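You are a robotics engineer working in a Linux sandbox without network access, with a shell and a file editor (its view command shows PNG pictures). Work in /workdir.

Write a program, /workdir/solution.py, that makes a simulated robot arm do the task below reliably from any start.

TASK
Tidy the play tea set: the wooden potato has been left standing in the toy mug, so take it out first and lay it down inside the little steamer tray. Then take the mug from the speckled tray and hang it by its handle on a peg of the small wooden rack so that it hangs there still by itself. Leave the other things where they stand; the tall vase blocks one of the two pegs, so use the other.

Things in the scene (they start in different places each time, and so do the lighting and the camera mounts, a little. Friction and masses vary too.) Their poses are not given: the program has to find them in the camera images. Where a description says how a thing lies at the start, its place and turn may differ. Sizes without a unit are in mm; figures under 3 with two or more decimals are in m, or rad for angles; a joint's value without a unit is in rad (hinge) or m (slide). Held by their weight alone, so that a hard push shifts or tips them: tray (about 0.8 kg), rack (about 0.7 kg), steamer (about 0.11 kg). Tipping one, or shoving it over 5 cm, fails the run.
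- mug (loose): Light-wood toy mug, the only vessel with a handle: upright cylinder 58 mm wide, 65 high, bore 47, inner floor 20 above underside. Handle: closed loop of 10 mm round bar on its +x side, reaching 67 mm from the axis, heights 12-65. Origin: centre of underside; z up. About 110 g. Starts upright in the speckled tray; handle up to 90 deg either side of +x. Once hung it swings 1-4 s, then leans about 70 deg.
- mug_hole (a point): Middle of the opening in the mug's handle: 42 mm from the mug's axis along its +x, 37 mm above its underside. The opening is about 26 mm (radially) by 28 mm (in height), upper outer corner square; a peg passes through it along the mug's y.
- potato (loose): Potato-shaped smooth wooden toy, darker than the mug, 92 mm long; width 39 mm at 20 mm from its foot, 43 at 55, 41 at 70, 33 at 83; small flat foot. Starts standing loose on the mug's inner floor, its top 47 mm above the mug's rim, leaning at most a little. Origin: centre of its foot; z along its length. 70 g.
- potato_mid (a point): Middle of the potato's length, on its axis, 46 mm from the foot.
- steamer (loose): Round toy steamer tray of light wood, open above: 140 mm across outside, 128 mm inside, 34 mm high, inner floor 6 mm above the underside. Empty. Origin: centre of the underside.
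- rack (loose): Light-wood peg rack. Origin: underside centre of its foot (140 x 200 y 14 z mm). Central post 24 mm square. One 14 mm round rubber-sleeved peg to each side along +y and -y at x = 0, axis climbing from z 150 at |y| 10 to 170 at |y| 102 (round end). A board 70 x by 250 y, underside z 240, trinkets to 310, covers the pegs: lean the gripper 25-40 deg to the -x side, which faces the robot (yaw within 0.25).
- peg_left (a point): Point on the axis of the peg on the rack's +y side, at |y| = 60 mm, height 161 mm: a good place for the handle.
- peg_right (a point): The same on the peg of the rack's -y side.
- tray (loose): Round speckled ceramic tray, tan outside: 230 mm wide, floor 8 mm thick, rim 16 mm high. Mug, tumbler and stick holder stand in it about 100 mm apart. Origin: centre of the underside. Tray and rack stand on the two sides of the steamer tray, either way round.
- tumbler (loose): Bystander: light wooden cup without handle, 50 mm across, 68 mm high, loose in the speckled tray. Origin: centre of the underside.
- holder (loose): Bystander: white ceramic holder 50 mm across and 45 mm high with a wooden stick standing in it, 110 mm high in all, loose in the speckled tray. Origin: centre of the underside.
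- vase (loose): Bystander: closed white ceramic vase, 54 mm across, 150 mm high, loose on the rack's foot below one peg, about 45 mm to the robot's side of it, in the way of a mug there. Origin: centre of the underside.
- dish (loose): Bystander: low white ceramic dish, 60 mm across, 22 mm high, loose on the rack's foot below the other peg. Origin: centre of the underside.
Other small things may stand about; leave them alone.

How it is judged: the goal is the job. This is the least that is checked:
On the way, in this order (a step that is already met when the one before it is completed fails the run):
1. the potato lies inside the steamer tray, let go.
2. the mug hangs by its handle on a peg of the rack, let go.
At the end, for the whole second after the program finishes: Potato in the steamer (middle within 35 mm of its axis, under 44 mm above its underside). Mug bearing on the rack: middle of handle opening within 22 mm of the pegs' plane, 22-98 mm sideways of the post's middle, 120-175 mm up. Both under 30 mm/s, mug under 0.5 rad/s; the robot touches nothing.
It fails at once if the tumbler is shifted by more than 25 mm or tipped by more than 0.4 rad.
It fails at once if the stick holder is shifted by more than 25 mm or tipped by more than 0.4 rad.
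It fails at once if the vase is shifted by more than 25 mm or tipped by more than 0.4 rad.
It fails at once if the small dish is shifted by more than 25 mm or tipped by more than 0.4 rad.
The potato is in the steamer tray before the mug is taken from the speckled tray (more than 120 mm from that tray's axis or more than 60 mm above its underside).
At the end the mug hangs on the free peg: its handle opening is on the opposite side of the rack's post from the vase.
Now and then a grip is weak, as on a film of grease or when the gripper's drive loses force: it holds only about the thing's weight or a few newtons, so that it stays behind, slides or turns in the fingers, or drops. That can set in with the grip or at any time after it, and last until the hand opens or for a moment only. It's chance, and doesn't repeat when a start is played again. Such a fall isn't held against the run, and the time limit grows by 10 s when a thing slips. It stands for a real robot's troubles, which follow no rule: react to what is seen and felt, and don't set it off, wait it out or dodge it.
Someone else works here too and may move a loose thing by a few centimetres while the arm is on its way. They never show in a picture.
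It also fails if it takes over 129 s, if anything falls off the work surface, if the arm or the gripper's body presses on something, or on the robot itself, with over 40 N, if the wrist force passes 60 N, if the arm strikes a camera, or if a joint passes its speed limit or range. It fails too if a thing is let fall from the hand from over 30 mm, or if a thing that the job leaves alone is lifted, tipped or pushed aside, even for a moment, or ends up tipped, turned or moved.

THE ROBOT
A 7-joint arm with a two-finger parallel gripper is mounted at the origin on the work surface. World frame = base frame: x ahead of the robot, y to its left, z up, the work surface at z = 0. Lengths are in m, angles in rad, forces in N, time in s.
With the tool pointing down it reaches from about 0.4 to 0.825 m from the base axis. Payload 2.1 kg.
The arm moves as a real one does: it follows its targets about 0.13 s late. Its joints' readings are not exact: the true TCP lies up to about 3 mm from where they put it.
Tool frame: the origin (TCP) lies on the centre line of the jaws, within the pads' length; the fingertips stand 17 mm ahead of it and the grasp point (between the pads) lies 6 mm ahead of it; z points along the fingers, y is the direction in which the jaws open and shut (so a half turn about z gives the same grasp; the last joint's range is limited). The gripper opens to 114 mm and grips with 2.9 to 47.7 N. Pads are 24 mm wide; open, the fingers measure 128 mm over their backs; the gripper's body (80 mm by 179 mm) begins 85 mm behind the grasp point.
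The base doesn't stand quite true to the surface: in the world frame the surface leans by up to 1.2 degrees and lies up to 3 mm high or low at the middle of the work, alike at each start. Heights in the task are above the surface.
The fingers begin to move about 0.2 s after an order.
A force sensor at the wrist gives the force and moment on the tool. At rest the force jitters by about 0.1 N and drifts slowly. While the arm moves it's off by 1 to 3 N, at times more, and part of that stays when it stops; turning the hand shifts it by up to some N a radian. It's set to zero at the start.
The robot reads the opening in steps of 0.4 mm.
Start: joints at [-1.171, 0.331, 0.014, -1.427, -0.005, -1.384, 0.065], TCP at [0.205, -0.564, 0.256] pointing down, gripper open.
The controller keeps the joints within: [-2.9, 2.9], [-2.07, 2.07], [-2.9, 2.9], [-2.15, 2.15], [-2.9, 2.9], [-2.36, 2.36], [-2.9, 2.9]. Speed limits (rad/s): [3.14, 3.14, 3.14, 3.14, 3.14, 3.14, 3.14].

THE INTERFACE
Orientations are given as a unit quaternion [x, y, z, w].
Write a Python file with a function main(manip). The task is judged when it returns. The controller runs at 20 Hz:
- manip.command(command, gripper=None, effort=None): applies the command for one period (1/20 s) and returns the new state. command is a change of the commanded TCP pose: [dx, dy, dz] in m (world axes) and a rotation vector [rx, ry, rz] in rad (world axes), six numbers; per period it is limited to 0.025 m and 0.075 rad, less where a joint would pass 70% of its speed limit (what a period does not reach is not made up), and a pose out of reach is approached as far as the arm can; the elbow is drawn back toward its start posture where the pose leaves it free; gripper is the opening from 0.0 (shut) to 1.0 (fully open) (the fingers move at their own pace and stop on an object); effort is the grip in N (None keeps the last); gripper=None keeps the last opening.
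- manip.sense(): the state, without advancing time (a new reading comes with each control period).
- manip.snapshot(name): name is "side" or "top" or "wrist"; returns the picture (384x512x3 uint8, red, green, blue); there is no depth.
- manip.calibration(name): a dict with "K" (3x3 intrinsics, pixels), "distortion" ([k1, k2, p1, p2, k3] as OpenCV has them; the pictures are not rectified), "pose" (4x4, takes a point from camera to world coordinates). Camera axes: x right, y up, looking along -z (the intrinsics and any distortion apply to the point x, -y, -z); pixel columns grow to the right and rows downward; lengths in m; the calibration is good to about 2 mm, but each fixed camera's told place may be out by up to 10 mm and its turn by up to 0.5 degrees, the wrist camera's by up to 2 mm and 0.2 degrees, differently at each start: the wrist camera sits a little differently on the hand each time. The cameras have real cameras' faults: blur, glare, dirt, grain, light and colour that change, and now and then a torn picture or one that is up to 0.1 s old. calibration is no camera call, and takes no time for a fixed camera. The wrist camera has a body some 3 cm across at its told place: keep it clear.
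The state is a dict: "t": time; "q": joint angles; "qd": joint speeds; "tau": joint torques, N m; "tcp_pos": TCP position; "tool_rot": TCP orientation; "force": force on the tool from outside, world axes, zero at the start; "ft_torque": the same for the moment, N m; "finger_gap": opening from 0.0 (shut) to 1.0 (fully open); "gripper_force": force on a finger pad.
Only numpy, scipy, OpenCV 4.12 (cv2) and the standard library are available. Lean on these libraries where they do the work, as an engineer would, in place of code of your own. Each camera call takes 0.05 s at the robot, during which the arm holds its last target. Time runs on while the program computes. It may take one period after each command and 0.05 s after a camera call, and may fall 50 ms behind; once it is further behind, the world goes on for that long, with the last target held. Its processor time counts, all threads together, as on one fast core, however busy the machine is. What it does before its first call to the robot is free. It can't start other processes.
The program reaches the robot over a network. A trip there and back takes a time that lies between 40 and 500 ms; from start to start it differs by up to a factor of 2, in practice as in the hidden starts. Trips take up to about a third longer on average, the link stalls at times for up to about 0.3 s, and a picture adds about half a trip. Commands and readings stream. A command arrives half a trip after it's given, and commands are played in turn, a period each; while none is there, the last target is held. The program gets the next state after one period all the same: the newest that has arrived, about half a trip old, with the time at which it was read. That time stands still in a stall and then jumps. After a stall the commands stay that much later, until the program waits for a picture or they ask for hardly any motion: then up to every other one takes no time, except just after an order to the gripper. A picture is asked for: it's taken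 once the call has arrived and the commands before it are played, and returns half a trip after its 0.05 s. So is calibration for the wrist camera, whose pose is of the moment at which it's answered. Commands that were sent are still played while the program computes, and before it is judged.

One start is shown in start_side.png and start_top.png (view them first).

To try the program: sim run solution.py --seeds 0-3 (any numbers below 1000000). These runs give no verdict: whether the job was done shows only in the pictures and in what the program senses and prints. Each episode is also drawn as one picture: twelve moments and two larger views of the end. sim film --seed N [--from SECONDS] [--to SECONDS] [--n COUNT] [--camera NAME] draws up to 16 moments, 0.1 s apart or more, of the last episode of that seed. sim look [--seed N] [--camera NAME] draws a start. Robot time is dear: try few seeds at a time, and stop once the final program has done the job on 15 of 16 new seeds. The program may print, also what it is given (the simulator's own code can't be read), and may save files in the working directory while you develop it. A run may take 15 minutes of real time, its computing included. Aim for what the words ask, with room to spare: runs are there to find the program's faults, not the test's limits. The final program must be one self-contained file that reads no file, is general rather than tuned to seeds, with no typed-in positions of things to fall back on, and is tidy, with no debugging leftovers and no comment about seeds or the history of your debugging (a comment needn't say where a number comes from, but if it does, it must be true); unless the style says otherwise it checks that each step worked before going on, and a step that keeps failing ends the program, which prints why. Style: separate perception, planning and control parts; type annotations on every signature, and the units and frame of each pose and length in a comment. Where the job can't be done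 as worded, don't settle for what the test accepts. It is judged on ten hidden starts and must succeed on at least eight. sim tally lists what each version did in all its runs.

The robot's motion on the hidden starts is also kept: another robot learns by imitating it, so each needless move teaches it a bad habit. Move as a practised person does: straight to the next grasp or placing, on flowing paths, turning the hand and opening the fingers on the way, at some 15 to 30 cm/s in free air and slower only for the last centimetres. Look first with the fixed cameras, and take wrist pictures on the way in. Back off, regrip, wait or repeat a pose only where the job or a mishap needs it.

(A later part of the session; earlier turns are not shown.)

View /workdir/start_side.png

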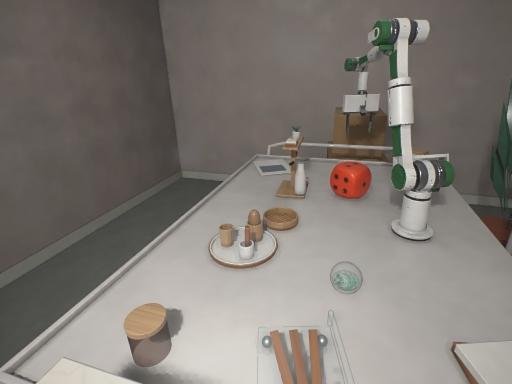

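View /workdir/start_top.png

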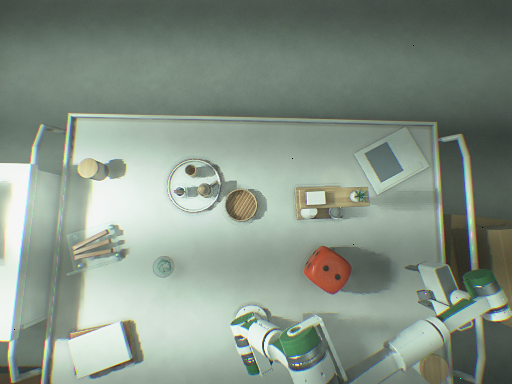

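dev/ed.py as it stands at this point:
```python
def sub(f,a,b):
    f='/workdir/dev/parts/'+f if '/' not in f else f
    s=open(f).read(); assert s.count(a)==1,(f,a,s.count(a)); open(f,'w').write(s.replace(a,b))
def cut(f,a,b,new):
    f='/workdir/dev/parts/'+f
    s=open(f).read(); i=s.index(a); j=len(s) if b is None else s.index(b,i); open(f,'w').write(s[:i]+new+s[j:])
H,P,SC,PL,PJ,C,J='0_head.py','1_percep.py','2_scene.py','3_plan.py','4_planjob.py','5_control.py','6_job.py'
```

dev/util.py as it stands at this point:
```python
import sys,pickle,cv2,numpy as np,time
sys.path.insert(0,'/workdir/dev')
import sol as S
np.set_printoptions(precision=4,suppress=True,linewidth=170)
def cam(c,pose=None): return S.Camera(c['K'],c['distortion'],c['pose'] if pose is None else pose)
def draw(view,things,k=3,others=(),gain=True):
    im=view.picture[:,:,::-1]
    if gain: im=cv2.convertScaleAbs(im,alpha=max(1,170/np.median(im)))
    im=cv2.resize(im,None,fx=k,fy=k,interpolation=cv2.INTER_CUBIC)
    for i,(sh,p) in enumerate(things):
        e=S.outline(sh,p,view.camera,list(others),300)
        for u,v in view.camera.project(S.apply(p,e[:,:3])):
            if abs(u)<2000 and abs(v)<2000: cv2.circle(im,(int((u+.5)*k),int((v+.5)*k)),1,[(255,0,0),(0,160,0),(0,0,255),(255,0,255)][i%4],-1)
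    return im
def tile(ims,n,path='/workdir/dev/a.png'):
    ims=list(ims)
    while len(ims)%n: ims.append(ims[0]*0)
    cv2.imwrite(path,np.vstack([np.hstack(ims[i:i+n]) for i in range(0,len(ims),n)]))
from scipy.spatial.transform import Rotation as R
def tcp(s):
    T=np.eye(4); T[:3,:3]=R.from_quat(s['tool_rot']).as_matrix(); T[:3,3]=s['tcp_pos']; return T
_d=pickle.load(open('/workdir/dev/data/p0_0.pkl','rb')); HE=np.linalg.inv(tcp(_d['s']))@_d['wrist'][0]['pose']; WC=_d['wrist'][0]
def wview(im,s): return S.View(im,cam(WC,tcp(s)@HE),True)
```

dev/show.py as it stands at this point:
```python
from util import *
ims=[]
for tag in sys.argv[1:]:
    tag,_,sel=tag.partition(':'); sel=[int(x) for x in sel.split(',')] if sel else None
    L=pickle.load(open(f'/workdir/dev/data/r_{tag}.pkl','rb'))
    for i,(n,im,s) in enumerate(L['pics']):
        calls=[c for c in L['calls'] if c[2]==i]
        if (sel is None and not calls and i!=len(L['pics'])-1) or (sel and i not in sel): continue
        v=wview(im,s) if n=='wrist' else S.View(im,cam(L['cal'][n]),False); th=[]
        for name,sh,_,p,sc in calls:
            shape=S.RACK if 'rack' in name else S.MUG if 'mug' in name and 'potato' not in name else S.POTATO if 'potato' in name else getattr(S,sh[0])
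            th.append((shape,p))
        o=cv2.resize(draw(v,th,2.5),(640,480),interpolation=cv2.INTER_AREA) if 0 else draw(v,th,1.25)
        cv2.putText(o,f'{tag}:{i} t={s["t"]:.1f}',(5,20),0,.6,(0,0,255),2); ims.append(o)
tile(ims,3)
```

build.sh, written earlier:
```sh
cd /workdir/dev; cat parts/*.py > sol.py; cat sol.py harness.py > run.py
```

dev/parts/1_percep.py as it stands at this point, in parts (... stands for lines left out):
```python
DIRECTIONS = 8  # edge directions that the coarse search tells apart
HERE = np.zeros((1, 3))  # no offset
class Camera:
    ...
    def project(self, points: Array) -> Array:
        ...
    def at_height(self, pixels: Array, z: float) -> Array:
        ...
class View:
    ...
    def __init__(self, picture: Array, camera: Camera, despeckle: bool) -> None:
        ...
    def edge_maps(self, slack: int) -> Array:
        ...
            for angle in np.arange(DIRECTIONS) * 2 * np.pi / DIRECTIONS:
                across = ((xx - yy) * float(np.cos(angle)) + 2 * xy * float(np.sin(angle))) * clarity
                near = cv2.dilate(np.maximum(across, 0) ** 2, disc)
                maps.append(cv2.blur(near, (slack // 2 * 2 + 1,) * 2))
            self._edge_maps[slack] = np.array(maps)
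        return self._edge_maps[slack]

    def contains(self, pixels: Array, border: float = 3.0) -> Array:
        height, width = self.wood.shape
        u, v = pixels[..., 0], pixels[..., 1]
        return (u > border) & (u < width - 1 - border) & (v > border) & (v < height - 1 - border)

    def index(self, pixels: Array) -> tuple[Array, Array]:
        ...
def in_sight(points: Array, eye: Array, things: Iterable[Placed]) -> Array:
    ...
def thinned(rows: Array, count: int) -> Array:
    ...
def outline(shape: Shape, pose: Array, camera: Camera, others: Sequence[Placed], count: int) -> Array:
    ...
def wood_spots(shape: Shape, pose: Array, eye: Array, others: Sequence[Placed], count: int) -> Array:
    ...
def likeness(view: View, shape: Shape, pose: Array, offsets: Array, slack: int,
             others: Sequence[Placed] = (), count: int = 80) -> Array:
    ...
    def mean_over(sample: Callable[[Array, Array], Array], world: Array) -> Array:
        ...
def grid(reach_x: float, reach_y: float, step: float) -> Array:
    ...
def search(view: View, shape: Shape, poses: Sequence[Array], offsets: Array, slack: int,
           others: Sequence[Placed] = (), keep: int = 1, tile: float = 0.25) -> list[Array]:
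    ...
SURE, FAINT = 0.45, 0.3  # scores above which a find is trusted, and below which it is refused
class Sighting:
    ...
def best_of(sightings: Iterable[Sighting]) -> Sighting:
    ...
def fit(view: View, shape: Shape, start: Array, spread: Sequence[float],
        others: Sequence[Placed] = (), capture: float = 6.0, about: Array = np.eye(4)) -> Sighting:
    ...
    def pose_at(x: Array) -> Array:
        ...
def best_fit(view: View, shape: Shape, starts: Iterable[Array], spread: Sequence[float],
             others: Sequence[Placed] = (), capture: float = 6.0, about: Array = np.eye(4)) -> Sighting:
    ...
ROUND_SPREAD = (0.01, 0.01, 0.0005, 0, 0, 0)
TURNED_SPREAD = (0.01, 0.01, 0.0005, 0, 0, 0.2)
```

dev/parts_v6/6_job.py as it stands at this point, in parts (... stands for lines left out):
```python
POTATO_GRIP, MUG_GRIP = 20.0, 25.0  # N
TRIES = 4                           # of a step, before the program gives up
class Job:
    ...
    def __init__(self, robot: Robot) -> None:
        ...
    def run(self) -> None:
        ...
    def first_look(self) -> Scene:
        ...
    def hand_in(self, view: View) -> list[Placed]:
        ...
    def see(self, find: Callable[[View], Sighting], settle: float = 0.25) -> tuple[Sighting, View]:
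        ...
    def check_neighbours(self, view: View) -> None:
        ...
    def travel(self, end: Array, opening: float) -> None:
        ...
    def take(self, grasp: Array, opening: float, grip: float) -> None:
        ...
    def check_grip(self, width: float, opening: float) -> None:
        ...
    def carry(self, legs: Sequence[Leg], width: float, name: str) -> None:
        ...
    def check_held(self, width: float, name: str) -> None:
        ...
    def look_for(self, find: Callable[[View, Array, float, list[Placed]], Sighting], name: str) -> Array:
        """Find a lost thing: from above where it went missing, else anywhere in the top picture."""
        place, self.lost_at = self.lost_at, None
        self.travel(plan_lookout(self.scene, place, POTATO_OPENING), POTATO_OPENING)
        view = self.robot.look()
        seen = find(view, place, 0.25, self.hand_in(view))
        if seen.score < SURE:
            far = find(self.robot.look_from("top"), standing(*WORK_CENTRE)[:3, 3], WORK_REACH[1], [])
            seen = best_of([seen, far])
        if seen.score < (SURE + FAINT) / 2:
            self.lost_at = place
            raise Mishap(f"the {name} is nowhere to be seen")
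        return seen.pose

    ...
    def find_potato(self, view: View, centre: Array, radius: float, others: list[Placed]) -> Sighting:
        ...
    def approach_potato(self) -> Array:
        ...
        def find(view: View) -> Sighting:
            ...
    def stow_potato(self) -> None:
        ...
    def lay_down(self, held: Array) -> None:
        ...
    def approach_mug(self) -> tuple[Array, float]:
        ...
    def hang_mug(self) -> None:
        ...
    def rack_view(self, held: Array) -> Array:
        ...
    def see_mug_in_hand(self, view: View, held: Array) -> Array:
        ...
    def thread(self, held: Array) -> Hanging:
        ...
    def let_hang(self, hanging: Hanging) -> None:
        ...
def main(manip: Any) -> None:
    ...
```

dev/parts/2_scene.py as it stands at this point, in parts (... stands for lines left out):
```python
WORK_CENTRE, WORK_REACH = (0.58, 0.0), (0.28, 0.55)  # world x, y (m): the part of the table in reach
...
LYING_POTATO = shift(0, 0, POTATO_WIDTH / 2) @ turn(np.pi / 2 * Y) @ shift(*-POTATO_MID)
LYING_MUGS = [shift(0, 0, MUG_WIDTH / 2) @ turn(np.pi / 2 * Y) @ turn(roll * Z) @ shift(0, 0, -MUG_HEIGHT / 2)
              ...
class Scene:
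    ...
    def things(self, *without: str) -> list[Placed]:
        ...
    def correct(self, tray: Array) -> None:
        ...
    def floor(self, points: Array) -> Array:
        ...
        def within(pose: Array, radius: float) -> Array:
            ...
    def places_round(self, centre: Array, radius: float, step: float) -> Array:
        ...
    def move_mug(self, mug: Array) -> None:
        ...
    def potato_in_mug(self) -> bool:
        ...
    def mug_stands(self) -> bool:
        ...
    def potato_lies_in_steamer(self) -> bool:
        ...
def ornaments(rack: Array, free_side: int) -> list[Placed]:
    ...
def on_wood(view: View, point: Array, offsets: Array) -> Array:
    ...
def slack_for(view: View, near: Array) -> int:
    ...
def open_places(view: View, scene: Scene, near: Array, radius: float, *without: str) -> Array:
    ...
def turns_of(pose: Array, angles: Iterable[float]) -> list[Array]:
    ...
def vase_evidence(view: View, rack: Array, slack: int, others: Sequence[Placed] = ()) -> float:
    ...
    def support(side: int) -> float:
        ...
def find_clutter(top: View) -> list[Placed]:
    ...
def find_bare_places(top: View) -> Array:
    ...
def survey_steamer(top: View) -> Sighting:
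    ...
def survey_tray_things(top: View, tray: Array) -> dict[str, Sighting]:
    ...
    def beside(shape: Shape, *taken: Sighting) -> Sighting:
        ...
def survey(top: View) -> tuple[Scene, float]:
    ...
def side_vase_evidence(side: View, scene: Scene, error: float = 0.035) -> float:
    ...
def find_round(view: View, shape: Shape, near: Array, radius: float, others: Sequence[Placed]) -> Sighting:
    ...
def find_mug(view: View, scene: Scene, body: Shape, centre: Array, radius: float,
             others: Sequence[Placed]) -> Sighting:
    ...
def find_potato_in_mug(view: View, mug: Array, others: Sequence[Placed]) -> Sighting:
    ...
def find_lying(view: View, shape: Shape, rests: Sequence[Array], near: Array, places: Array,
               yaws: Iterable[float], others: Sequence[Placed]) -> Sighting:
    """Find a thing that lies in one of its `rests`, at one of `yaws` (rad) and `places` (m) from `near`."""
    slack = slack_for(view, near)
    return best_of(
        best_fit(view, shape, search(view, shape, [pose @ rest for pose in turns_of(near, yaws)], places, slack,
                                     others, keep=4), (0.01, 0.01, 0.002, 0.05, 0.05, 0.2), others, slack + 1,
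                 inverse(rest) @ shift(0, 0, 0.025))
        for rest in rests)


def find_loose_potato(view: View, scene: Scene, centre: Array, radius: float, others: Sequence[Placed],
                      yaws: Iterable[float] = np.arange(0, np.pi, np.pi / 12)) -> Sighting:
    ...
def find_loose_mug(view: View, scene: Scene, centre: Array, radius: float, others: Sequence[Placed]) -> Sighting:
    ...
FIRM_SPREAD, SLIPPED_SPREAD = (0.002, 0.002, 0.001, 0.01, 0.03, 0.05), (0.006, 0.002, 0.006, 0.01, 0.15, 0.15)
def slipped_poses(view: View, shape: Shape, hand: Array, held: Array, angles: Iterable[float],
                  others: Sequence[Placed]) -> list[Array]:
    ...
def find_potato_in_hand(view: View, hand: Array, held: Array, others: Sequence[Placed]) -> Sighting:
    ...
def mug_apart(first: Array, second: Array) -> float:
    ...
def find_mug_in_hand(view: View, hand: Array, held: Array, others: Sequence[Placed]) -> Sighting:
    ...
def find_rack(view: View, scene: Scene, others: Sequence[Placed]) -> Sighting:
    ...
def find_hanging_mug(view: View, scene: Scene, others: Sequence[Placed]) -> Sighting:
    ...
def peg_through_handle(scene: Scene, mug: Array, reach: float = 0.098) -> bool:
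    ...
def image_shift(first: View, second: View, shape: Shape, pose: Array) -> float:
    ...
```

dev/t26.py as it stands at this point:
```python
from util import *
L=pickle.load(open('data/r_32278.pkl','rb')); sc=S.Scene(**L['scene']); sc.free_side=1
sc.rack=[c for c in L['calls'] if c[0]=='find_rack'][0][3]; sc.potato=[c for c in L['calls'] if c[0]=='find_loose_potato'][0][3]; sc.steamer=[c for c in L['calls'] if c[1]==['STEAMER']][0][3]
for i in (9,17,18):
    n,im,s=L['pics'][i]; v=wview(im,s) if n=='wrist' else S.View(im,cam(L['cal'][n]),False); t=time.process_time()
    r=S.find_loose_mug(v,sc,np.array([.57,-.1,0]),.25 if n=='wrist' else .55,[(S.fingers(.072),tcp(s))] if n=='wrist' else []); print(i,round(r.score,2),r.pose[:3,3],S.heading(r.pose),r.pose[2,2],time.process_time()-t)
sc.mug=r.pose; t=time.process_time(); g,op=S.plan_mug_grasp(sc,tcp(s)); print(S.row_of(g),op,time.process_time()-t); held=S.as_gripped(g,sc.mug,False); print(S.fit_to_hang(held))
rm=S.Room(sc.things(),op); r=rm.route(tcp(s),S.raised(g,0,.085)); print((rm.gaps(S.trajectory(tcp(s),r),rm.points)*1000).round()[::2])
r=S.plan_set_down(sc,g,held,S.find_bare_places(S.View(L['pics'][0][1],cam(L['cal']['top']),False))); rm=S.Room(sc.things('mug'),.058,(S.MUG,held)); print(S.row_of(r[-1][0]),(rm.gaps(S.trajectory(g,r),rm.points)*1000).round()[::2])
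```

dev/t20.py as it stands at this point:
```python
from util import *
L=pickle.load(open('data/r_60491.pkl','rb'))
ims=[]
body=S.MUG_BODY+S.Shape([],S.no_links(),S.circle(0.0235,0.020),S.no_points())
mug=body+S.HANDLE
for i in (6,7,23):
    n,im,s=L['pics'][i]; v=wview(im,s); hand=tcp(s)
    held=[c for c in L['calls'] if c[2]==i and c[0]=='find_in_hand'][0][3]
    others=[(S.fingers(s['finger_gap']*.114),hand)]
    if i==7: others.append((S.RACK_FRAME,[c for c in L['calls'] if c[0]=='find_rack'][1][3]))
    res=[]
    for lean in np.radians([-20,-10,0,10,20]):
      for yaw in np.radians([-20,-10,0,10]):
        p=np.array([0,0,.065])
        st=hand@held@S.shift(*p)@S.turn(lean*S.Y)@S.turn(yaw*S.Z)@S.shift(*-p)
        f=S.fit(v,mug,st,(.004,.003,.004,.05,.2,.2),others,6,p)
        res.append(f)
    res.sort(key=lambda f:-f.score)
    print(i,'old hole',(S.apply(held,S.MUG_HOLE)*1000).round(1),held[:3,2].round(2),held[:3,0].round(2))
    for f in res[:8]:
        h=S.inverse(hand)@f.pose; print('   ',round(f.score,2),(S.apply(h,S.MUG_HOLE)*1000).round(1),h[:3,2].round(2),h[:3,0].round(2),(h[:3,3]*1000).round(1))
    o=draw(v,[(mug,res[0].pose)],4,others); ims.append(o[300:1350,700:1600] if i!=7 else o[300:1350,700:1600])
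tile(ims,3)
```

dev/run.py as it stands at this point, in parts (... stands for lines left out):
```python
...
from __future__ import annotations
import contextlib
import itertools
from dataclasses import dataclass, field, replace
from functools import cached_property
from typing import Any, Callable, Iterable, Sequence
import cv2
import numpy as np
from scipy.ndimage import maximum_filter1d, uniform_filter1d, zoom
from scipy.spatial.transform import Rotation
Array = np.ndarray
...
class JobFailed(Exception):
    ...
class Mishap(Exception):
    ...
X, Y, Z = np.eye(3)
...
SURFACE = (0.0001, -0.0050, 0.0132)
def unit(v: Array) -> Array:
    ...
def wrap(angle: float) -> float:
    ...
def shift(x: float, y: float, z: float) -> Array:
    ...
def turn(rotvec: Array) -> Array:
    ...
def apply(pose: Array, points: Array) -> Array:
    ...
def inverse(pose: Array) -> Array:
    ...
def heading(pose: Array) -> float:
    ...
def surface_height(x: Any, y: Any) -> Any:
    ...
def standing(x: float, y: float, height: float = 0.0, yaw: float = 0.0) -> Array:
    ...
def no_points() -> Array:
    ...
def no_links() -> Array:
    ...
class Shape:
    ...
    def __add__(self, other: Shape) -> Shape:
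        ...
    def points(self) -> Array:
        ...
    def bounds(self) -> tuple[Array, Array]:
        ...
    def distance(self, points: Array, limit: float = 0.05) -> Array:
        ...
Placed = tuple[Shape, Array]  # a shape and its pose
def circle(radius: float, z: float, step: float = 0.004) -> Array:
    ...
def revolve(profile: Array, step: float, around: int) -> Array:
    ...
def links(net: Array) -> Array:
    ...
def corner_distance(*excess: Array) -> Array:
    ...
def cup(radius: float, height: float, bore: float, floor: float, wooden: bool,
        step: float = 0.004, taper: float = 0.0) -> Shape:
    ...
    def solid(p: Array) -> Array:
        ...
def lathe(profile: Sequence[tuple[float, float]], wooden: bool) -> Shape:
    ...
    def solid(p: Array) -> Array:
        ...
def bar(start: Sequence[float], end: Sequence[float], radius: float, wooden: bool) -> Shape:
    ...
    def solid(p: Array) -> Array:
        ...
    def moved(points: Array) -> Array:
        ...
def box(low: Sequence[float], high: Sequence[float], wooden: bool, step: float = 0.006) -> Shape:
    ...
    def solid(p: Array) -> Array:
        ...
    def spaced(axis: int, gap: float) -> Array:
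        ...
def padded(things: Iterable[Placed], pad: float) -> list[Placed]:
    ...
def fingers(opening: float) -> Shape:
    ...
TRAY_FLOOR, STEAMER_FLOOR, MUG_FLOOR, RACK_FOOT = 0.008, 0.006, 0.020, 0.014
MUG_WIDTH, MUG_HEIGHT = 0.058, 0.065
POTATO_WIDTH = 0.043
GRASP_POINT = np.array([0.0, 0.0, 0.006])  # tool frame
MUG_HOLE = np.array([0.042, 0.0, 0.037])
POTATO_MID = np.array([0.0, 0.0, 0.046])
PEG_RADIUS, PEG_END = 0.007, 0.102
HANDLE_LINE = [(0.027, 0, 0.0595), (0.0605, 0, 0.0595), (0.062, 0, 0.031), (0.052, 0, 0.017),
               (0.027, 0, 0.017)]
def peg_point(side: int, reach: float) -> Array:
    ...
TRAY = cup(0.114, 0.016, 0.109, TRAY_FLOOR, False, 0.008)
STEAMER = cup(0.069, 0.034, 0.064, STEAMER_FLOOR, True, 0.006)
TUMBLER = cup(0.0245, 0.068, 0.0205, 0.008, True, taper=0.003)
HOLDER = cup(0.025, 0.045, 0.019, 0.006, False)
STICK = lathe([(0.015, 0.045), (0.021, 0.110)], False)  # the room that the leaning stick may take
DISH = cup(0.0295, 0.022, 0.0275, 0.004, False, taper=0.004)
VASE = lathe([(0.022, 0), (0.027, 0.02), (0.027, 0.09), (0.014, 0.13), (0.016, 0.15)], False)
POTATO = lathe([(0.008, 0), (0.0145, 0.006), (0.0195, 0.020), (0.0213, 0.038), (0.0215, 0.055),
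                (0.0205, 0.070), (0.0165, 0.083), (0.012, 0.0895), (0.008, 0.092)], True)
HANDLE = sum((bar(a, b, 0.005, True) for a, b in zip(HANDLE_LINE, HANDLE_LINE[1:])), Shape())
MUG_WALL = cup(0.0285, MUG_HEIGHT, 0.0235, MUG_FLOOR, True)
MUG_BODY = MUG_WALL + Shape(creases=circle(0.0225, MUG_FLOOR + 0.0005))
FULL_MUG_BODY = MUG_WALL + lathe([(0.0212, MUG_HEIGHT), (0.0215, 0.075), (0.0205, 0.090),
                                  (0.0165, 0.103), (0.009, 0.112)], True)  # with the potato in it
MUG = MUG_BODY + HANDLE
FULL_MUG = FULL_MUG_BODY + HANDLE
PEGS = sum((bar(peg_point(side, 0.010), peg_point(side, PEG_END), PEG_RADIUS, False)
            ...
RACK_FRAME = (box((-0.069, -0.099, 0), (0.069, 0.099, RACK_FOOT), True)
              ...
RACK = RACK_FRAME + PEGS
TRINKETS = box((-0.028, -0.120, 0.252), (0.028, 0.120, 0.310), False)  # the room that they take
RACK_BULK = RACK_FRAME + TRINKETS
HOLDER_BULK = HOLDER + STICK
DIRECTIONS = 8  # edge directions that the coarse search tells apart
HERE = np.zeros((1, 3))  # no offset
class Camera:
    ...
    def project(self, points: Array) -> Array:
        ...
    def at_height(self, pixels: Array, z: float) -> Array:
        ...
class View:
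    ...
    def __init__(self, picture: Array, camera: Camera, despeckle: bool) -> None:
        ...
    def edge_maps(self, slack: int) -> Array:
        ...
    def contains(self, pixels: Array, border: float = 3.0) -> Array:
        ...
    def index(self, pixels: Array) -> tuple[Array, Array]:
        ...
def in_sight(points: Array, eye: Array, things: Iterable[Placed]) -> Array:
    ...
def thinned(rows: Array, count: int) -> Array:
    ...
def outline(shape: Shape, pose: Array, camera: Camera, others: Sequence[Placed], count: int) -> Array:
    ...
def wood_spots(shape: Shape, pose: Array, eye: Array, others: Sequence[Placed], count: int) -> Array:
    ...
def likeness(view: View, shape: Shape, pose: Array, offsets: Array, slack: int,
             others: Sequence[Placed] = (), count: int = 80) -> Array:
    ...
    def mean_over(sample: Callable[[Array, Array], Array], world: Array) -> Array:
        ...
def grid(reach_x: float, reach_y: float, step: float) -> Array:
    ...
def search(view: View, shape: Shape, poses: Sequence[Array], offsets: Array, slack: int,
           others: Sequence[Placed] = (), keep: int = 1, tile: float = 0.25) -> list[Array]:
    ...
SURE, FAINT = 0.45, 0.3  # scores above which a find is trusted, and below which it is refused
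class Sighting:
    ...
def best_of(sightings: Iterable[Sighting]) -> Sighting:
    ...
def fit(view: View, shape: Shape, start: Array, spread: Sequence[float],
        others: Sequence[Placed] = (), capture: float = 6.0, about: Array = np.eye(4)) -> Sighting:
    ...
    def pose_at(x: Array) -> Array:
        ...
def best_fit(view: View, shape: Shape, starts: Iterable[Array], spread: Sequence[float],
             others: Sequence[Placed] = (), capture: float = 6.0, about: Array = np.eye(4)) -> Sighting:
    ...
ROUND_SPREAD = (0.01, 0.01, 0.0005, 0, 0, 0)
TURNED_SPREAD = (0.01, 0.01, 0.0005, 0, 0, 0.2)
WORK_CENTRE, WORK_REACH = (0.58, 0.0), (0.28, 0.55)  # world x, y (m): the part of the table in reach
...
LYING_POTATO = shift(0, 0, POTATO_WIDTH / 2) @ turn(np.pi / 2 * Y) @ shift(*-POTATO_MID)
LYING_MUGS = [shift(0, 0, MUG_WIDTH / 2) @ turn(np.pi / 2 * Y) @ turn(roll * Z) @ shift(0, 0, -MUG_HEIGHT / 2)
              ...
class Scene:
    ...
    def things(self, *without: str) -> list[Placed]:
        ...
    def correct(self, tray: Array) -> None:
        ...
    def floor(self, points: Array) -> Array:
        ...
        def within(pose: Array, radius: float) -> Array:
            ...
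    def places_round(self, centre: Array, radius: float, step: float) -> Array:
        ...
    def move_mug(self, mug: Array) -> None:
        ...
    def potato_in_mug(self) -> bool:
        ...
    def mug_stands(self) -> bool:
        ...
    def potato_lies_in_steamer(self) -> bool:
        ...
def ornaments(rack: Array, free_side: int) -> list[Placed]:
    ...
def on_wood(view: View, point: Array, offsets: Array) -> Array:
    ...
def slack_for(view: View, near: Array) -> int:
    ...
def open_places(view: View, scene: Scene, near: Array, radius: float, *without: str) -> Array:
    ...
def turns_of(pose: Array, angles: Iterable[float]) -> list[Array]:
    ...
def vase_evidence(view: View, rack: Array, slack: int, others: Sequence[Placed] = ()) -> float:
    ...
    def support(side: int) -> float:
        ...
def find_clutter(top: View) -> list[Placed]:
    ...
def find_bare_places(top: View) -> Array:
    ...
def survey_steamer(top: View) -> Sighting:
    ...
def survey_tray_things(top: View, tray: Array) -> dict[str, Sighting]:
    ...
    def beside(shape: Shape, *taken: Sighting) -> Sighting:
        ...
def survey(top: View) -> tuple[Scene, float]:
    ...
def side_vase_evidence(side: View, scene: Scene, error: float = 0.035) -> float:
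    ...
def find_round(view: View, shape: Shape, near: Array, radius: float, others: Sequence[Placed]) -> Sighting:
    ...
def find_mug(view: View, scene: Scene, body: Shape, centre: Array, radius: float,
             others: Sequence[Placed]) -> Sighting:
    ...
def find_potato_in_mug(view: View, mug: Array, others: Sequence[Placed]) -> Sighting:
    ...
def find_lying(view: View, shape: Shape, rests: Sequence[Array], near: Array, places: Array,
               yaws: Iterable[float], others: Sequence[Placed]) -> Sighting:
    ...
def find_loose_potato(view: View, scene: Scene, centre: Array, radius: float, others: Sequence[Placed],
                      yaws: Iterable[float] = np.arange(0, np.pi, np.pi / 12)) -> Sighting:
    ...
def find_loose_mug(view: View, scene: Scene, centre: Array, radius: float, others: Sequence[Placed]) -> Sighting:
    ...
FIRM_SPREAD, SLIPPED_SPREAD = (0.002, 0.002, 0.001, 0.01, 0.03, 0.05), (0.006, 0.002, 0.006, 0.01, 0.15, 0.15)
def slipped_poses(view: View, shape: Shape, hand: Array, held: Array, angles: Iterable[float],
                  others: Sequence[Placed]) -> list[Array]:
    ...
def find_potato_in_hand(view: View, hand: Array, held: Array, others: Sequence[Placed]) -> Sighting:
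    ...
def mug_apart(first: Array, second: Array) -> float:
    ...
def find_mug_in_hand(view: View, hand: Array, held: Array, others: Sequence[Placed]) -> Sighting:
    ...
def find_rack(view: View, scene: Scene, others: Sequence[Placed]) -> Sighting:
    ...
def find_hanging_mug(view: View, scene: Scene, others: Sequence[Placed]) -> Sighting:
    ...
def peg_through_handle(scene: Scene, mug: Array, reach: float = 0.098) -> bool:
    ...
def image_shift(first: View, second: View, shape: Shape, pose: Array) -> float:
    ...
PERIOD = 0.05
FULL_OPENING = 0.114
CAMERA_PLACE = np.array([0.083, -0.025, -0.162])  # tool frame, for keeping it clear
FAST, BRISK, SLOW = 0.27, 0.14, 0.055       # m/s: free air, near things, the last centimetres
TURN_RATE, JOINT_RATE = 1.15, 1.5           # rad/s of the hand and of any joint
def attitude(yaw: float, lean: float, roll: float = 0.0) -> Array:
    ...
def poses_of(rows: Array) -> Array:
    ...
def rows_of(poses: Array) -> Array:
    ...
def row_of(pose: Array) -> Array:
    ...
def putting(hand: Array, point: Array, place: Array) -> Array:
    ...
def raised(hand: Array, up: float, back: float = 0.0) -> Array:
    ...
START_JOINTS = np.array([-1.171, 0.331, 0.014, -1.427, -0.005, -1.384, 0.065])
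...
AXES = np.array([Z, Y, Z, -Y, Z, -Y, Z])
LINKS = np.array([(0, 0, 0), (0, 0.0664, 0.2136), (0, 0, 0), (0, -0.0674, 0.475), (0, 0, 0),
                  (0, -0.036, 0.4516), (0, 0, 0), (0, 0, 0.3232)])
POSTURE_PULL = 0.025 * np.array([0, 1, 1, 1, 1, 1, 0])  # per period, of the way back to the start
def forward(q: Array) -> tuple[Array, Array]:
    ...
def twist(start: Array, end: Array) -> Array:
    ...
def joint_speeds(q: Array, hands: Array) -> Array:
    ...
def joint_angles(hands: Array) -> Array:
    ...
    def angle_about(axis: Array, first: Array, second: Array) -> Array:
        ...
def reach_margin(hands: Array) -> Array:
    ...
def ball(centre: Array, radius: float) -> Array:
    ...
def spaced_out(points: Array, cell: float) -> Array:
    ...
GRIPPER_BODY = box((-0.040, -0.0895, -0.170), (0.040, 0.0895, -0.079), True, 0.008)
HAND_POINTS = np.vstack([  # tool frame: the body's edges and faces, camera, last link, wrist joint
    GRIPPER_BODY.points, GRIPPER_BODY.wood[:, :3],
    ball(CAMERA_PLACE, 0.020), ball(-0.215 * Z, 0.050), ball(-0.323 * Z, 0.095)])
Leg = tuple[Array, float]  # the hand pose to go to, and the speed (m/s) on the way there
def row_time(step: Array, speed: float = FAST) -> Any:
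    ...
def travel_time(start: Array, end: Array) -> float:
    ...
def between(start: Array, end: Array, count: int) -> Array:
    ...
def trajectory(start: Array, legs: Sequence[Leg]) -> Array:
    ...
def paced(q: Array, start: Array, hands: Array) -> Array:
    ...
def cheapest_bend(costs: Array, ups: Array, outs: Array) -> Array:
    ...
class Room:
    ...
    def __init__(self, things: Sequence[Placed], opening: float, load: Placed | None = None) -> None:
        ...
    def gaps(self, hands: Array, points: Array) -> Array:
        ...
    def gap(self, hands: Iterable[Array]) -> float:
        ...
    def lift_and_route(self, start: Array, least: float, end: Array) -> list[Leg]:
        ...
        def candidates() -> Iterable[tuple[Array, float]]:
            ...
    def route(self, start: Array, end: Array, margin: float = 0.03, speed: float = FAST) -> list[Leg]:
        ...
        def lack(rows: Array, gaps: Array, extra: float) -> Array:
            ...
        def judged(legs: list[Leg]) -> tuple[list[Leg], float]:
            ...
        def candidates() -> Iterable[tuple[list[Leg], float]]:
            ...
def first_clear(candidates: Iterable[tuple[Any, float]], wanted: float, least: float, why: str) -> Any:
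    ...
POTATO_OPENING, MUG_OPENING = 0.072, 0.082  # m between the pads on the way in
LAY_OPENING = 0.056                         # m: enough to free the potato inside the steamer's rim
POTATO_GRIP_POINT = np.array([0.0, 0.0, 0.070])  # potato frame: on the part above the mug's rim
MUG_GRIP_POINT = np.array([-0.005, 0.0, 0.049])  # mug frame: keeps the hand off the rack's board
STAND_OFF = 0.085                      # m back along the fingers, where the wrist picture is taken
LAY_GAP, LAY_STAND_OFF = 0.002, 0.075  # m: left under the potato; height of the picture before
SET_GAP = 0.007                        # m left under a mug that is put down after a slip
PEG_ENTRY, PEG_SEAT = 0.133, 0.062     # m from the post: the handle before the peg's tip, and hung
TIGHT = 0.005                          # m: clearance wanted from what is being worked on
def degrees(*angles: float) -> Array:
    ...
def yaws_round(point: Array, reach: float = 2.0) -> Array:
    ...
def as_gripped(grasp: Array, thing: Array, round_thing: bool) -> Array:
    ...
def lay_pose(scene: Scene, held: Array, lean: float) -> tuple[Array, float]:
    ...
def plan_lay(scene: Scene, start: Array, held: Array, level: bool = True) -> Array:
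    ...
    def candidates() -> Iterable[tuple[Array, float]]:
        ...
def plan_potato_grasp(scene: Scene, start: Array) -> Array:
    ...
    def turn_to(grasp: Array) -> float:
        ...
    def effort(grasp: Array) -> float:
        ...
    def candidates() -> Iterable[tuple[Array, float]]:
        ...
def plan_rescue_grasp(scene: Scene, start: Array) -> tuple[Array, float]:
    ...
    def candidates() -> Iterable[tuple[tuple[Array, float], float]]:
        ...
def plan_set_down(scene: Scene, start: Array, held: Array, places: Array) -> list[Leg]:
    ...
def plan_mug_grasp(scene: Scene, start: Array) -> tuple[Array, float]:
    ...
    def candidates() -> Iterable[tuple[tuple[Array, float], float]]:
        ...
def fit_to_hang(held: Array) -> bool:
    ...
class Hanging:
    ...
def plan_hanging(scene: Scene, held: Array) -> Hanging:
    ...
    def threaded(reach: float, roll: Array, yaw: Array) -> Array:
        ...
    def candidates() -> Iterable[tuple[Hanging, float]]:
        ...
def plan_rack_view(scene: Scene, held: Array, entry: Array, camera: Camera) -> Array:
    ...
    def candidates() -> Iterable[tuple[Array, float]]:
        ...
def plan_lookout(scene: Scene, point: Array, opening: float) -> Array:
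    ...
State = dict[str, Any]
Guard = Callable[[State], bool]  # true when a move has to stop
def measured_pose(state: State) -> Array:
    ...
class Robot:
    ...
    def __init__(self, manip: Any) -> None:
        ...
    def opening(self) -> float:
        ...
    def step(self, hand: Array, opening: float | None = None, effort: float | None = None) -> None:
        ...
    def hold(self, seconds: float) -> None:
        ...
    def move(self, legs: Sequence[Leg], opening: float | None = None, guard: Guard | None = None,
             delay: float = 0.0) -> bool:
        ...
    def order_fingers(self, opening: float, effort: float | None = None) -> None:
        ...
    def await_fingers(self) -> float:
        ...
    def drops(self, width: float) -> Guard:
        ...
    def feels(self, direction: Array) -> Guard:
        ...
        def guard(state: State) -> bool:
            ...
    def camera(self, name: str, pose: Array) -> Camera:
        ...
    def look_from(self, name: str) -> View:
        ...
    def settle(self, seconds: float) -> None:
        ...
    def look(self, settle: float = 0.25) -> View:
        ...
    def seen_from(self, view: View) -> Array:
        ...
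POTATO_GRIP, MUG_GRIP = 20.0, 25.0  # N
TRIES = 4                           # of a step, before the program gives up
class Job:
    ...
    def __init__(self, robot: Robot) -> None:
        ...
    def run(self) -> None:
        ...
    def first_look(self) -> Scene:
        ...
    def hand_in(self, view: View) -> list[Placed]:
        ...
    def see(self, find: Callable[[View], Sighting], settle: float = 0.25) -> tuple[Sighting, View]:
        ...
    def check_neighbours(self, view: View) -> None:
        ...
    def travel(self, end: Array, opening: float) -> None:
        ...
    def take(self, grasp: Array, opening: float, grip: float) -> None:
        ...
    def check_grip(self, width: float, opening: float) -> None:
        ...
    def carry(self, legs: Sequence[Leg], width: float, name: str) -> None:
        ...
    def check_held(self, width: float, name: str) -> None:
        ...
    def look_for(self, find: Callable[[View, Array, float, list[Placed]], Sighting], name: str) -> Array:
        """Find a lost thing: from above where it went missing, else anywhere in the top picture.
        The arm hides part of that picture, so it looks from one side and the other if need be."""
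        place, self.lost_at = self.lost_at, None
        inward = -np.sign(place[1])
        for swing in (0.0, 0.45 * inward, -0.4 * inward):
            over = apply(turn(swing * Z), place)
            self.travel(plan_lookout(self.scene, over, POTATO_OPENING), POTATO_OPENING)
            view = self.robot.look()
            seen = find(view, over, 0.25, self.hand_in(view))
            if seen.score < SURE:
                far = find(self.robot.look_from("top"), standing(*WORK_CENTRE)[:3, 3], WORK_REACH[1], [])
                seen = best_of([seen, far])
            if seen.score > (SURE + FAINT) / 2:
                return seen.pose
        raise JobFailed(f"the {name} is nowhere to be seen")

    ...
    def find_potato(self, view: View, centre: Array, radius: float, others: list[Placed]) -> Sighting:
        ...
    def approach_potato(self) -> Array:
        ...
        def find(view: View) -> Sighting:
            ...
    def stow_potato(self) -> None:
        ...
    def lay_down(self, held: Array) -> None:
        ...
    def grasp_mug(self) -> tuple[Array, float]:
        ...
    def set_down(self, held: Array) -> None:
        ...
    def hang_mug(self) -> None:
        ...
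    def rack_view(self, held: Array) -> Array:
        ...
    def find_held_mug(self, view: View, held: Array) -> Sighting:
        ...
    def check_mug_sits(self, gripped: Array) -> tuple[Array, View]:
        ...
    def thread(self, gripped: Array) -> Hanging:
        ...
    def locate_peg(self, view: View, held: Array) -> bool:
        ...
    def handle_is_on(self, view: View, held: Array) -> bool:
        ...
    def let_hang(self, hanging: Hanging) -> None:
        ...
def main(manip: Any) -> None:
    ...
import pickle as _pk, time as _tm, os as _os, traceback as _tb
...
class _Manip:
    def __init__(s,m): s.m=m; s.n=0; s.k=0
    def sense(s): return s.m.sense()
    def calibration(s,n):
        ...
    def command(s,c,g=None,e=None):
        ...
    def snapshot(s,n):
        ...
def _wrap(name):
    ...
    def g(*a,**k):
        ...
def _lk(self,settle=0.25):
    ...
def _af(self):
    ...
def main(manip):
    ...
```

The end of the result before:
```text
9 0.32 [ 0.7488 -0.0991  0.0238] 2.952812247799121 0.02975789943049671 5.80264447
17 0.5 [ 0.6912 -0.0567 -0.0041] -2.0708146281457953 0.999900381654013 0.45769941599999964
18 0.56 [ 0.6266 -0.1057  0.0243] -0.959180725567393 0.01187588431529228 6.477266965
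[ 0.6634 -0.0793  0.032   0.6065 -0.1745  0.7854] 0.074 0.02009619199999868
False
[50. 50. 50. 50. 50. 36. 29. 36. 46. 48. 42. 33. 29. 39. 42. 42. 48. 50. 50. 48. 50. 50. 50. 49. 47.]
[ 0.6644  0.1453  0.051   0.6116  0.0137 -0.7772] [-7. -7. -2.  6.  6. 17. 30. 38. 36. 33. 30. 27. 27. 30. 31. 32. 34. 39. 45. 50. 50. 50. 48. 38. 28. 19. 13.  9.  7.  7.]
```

```bash
cd /workdir/dev; python3 - <<'E'
from ed import *
sub(P,'''    def contains(self''','''    def keep_new_wood(self, earlier: View) -> View:
        """Forget the wood that an earlier picture from the same camera showed already."""
        self.wood = np.maximum(self.wood - cv2.dilate(earlier.wood, np.ones((3, 3), np.uint8)), 0)
        return self

    def contains(self''')
sub(J,'''                far = find(self.robot.look_from("top"), standing(*WORK_CENTRE)[:3, 3], WORK_REACH[1], [])
                seen = best_of([seen, far])''','''                top = self.robot.look_from("top").keep_new_wood(self.robot.first_picture)
                seen = best_of([seen, find(top, standing(*WORK_CENTRE)[:3, 3], WORK_REACH[1], [])])''')
sub(SC,"others, keep=4), (0.01, 0.01, 0.002, 0.05","others, 4, 0.4), (0.01, 0.01, 0.002, 0.05")
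s=open('t26.py').read().replace("S.View(im,cam(L['cal'][n]),False); t=","S.View(im,cam(L['cal'][n]),False).keep_new_wood(S.View(L['pics'][0][1],cam(L['cal'][n]),False)); t=")
open('t26.py','w').write(s)
E
sh build.sh; python3 t26.py; python3 - <<'E'
from util import *
L=pickle.load(open('data/r_60491.pkl','rb')); sc=S.Scene(**L['scene']); sc.free_side=-1
sc.rack=[c for c in L['calls'] if c[0]=='find_rack'][1][3]; sc.potato=[c for c in L['calls'] if c[0]=='find_loose_potato'][0][3]; sc.steamer=[c for c in L['calls'] if c[1]==['STEAMER']][0][3]
for i in (16,17,18,20,21,22):
    n,im,s=L['pics'][i]; v=wview(im,s) if n=='wrist' else S.View(im,cam(L['cal'][n]),False).keep_new_wood(S.View(L['pics'][0][1],cam(L['cal'][n]),False)); t=time.process_time()
    r=S.find_loose_mug(v,sc,s['tcp_pos']+[.06,0,0] if n=='wrist' else np.array([.58,0,0]),.25 if n=='wrist' else .55,[(S.fingers(.072),tcp(s))] if n=='wrist' else []); print(i,n,round(r.score,2),r.pose[:3,3],round(S.heading(r.pose),2),round(r.pose[2,2],2),round(time.process_time()-t,1))
E
```

```text
9 0.32 [ 0.6621 -0.1228  0.0362] -0.2706353739283575 0.042209061164799284 4.693029985
17 0.5 [ 0.6912 -0.0567 -0.0041] -2.0708146281457953 0.999900381654013 0.5164591389999993
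18 0.8 [ 0.6887 -0.0583 -0.0041] -0.006013766174875462 0.999900381654013 0.14155823300000048
[ 0.686  -0.059   0.0505 -0.006   0.      0.3491] 0.082 0.04334534599999973
True
[50. 50. 50. 50. 50. 37. 26. 31. 37. 40. 34. 27. 32. 44. 49. 50. 50. 50. 49. 40. 32. 26. 20. 19.]
[ 0.7274 -0.0013  0.0581  0.2     0.0139  0.3463] [-0.  3. 10. 12. 14.  8.  5.  6. 13. 18. 27. 42. 50. 37. 26. 17. 12.  9.  7.  7.]
16 wrist 0.41 [ 0.5439 -0.2694  0.034 ] 0.18 0.08 5.8
17 top 0.43 [ 0.6582 -0.422  -0.0088] -0.97 1.0 3.3
18 wrist 0.26 [0.4791 0.0479 0.0348] -1.3 -0.03 3.6
20 wrist 0.38 [0.4571 0.0309 0.0042] 2.8 1.0 4.1
21 top 0.44 [ 0.6585 -0.4222 -0.0088] -0.98 1.0 3.2
22 wrist 0.62 [ 0.6546 -0.4183 -0.009 ] -1.06 1.0 0.5
```

```bash
cd /workdir/dev; python3 - <<'E'
from ed import *
sub(J,'''            if seen.score < SURE:
                top = self.robot.look_from("top").keep_new_wood(self.robot.first_picture)
                seen = best_of([seen, find(top, standing(*WORK_CENTRE)[:3, 3], WORK_REACH[1], [])])
            if seen.score > (SURE + FAINT) / 2:
                return seen.pose
''','''            if seen.score > SURE:
                return seen.pose
            top = self.robot.look_from("top").keep_new_wood(self.robot.first_picture)
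            far = find(top, standing(*WORK_CENTRE)[:3, 3], WORK_REACH[1], [])
            if far.score > FAINT:
                return far.pose
            best = best_of([best, seen])
        if best.score > FAINT:
            return best.pose
''')
sub(J,"        inward = -np.sign(place[1])\n","        inward, best = -np.sign(place[1]), best_of([])\n")
E
sh build.sh; cd ..; echo "[(1,26,8,'open'),(3,30,8,'open')]" > dev/fault.txt; sim run dev/run.py --seeds 13-14; sim tally | tail -2
```

```text
seed 13: ran (31.04 s, 2.58 s of it while the program computed)
  peaks (forces smoothed over 0.04 s; joint_speed as a share of its limit): {'wrist_N': 2.08, 'joint_speed': 0.52}; upsets: ['steamer was moved 32 mm at 3.7 s']
  printed:
      survey 0.34 side 1 steamer=[474.  26.]/0.00 mug=[587. 228.]/-0.43 rack=[ 639. -183.]/-0.12 cpu=1.03
        0.0 vase_evidence 0.41
        4.8 roundTRAY #1 s=0.61 p=[522 241   1] h=0.00
        4.8 mugFULL_MUG_BODY #1 s=0.67 p=[579 223   8] h=-0.40
        4.8 potato_in_mug #1 s=0.63 p=[579 223  28] h=-0.40
            lay [37.  0. 45.] cpu=0.04
            grip 41.9 20.0 off [ 0.5 -1.2  0.1]
       FAULT open
    Try 1 to lay the potato in the steamer: the potato slipped out of the fingers.
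       12.1 mugFULL_MUG_BODY #2 s=0.28 p=[575 222   8] h=-0.53 cpu=1.5
       12.1 loose_potato #2 s=0.66 p=[419 -40  25] h=2.64 z=[ 0.8   0.6  -0.01] cpu=0.7
       15.3 loose_mug #3 s=0.63 p=[578 226   8] h=-0.39
            hang [ 15. -36.] cpu=0.02
            grip 58.6 25.0 off [ 0.1 -0.   0.3]
       20.4 mug_in_hand s=0.62 apart=0.8 z=[ 0.02  0.01 -1.  ] cpu=0.1
       20.4 rack #4 s=0.69 p=[ 631 -188   -6] h=-0.12
       20.4 vase_evidence 0.45
            hang [ 15. -36.] cpu=0.02
       24.0 mug_in_hand s=0.59 apart=0.5 z=[ 0.02  0.01 -1.  ] cpu=0.1
       24.0 rack #5 s=0.64 p=[ 632 -186   -7] h=-0.12
       26.1 hanging_mug #6 s=0.64 p=[ 656 -143   88] h=-0.55 z=[-0.78  0.42  0.47]
       26.1 hanging_mug #7 s=0.64 p=[ 656 -143   88] h=-0.54 z=[-0.77  0.43  0.47]
       26.1 image_shift 0.09
    The potato lies in the steamer and the mug hangs still on the free peg.
    log 74829
seed 14: ran (19.6 s, 2.32 s of it while the program computed)
  peaks (forces smoothed over 0.04 s; joint_speed as a share of its limit): {'wrist_N': 1.4, 'joint_speed': 0.56}
  printed:
      survey 0.52 side 1 steamer=[438.  84.]/0.00 mug=[587. 301.]/-0.33 rack=[ 535. -165.]/0.19 cpu=1.13
        0.0 vase_evidence -0.11
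        0.0 side_vase_evidence -0.08
        5.8 roundTRAY #2 s=0.62 p=[532 285   2] h=0.00
        5.8 mugFULL_MUG_BODY #2 s=0.66 p=[593 296   9] h=-0.39
        5.8 potato_in_mug #2 s=0.62 p=[593 296  29] h=-0.39
            lay [-1.  0. 45.] cpu=0.08
            grip 41.9 20.0 off [ 0.5 -0.1  0.4]
       FAULT open
    Try 1 to lay the potato in the steamer: the potato slipped out of the fingers.
       12.7 mugFULL_MUG_BODY #3 s=0.32 p=[595 305   9] h=-2.14 cpu=1.5
       12.7 potato_in_mug #3 s=0.40 p=[594 305  29] h=-2.14
       12.7 loose_potato #3 s=0.68 p=[517 233   9] h=0.00 cpu=0.7
       17.0 loose_potato #4 s=0.54 p=[569 244  28] h=2.01 z=[-0.46  0.89  0.04]
    Stopped: no room to grasp the potato.
    log 81723
seed 13 drawn, picture: /workdir/pics/film_20_13.png
seed 14 drawn, picture: /workdir/pics/film_20_14.png
2 run
version 8, dev/run.py: 2 runs, on seeds 13-14; peak wrist force 2 N, highest fall 49 mm, largest shift of a thing to be left alone 5 mm
The program as it stands hasn't run.
```

View /workdir/pics/film_20_14.png

```bash
cd /workdir/dev; python3 show.py 81723:3,4 74829:2,4,5,7
```

View /workdir/dev/a.png

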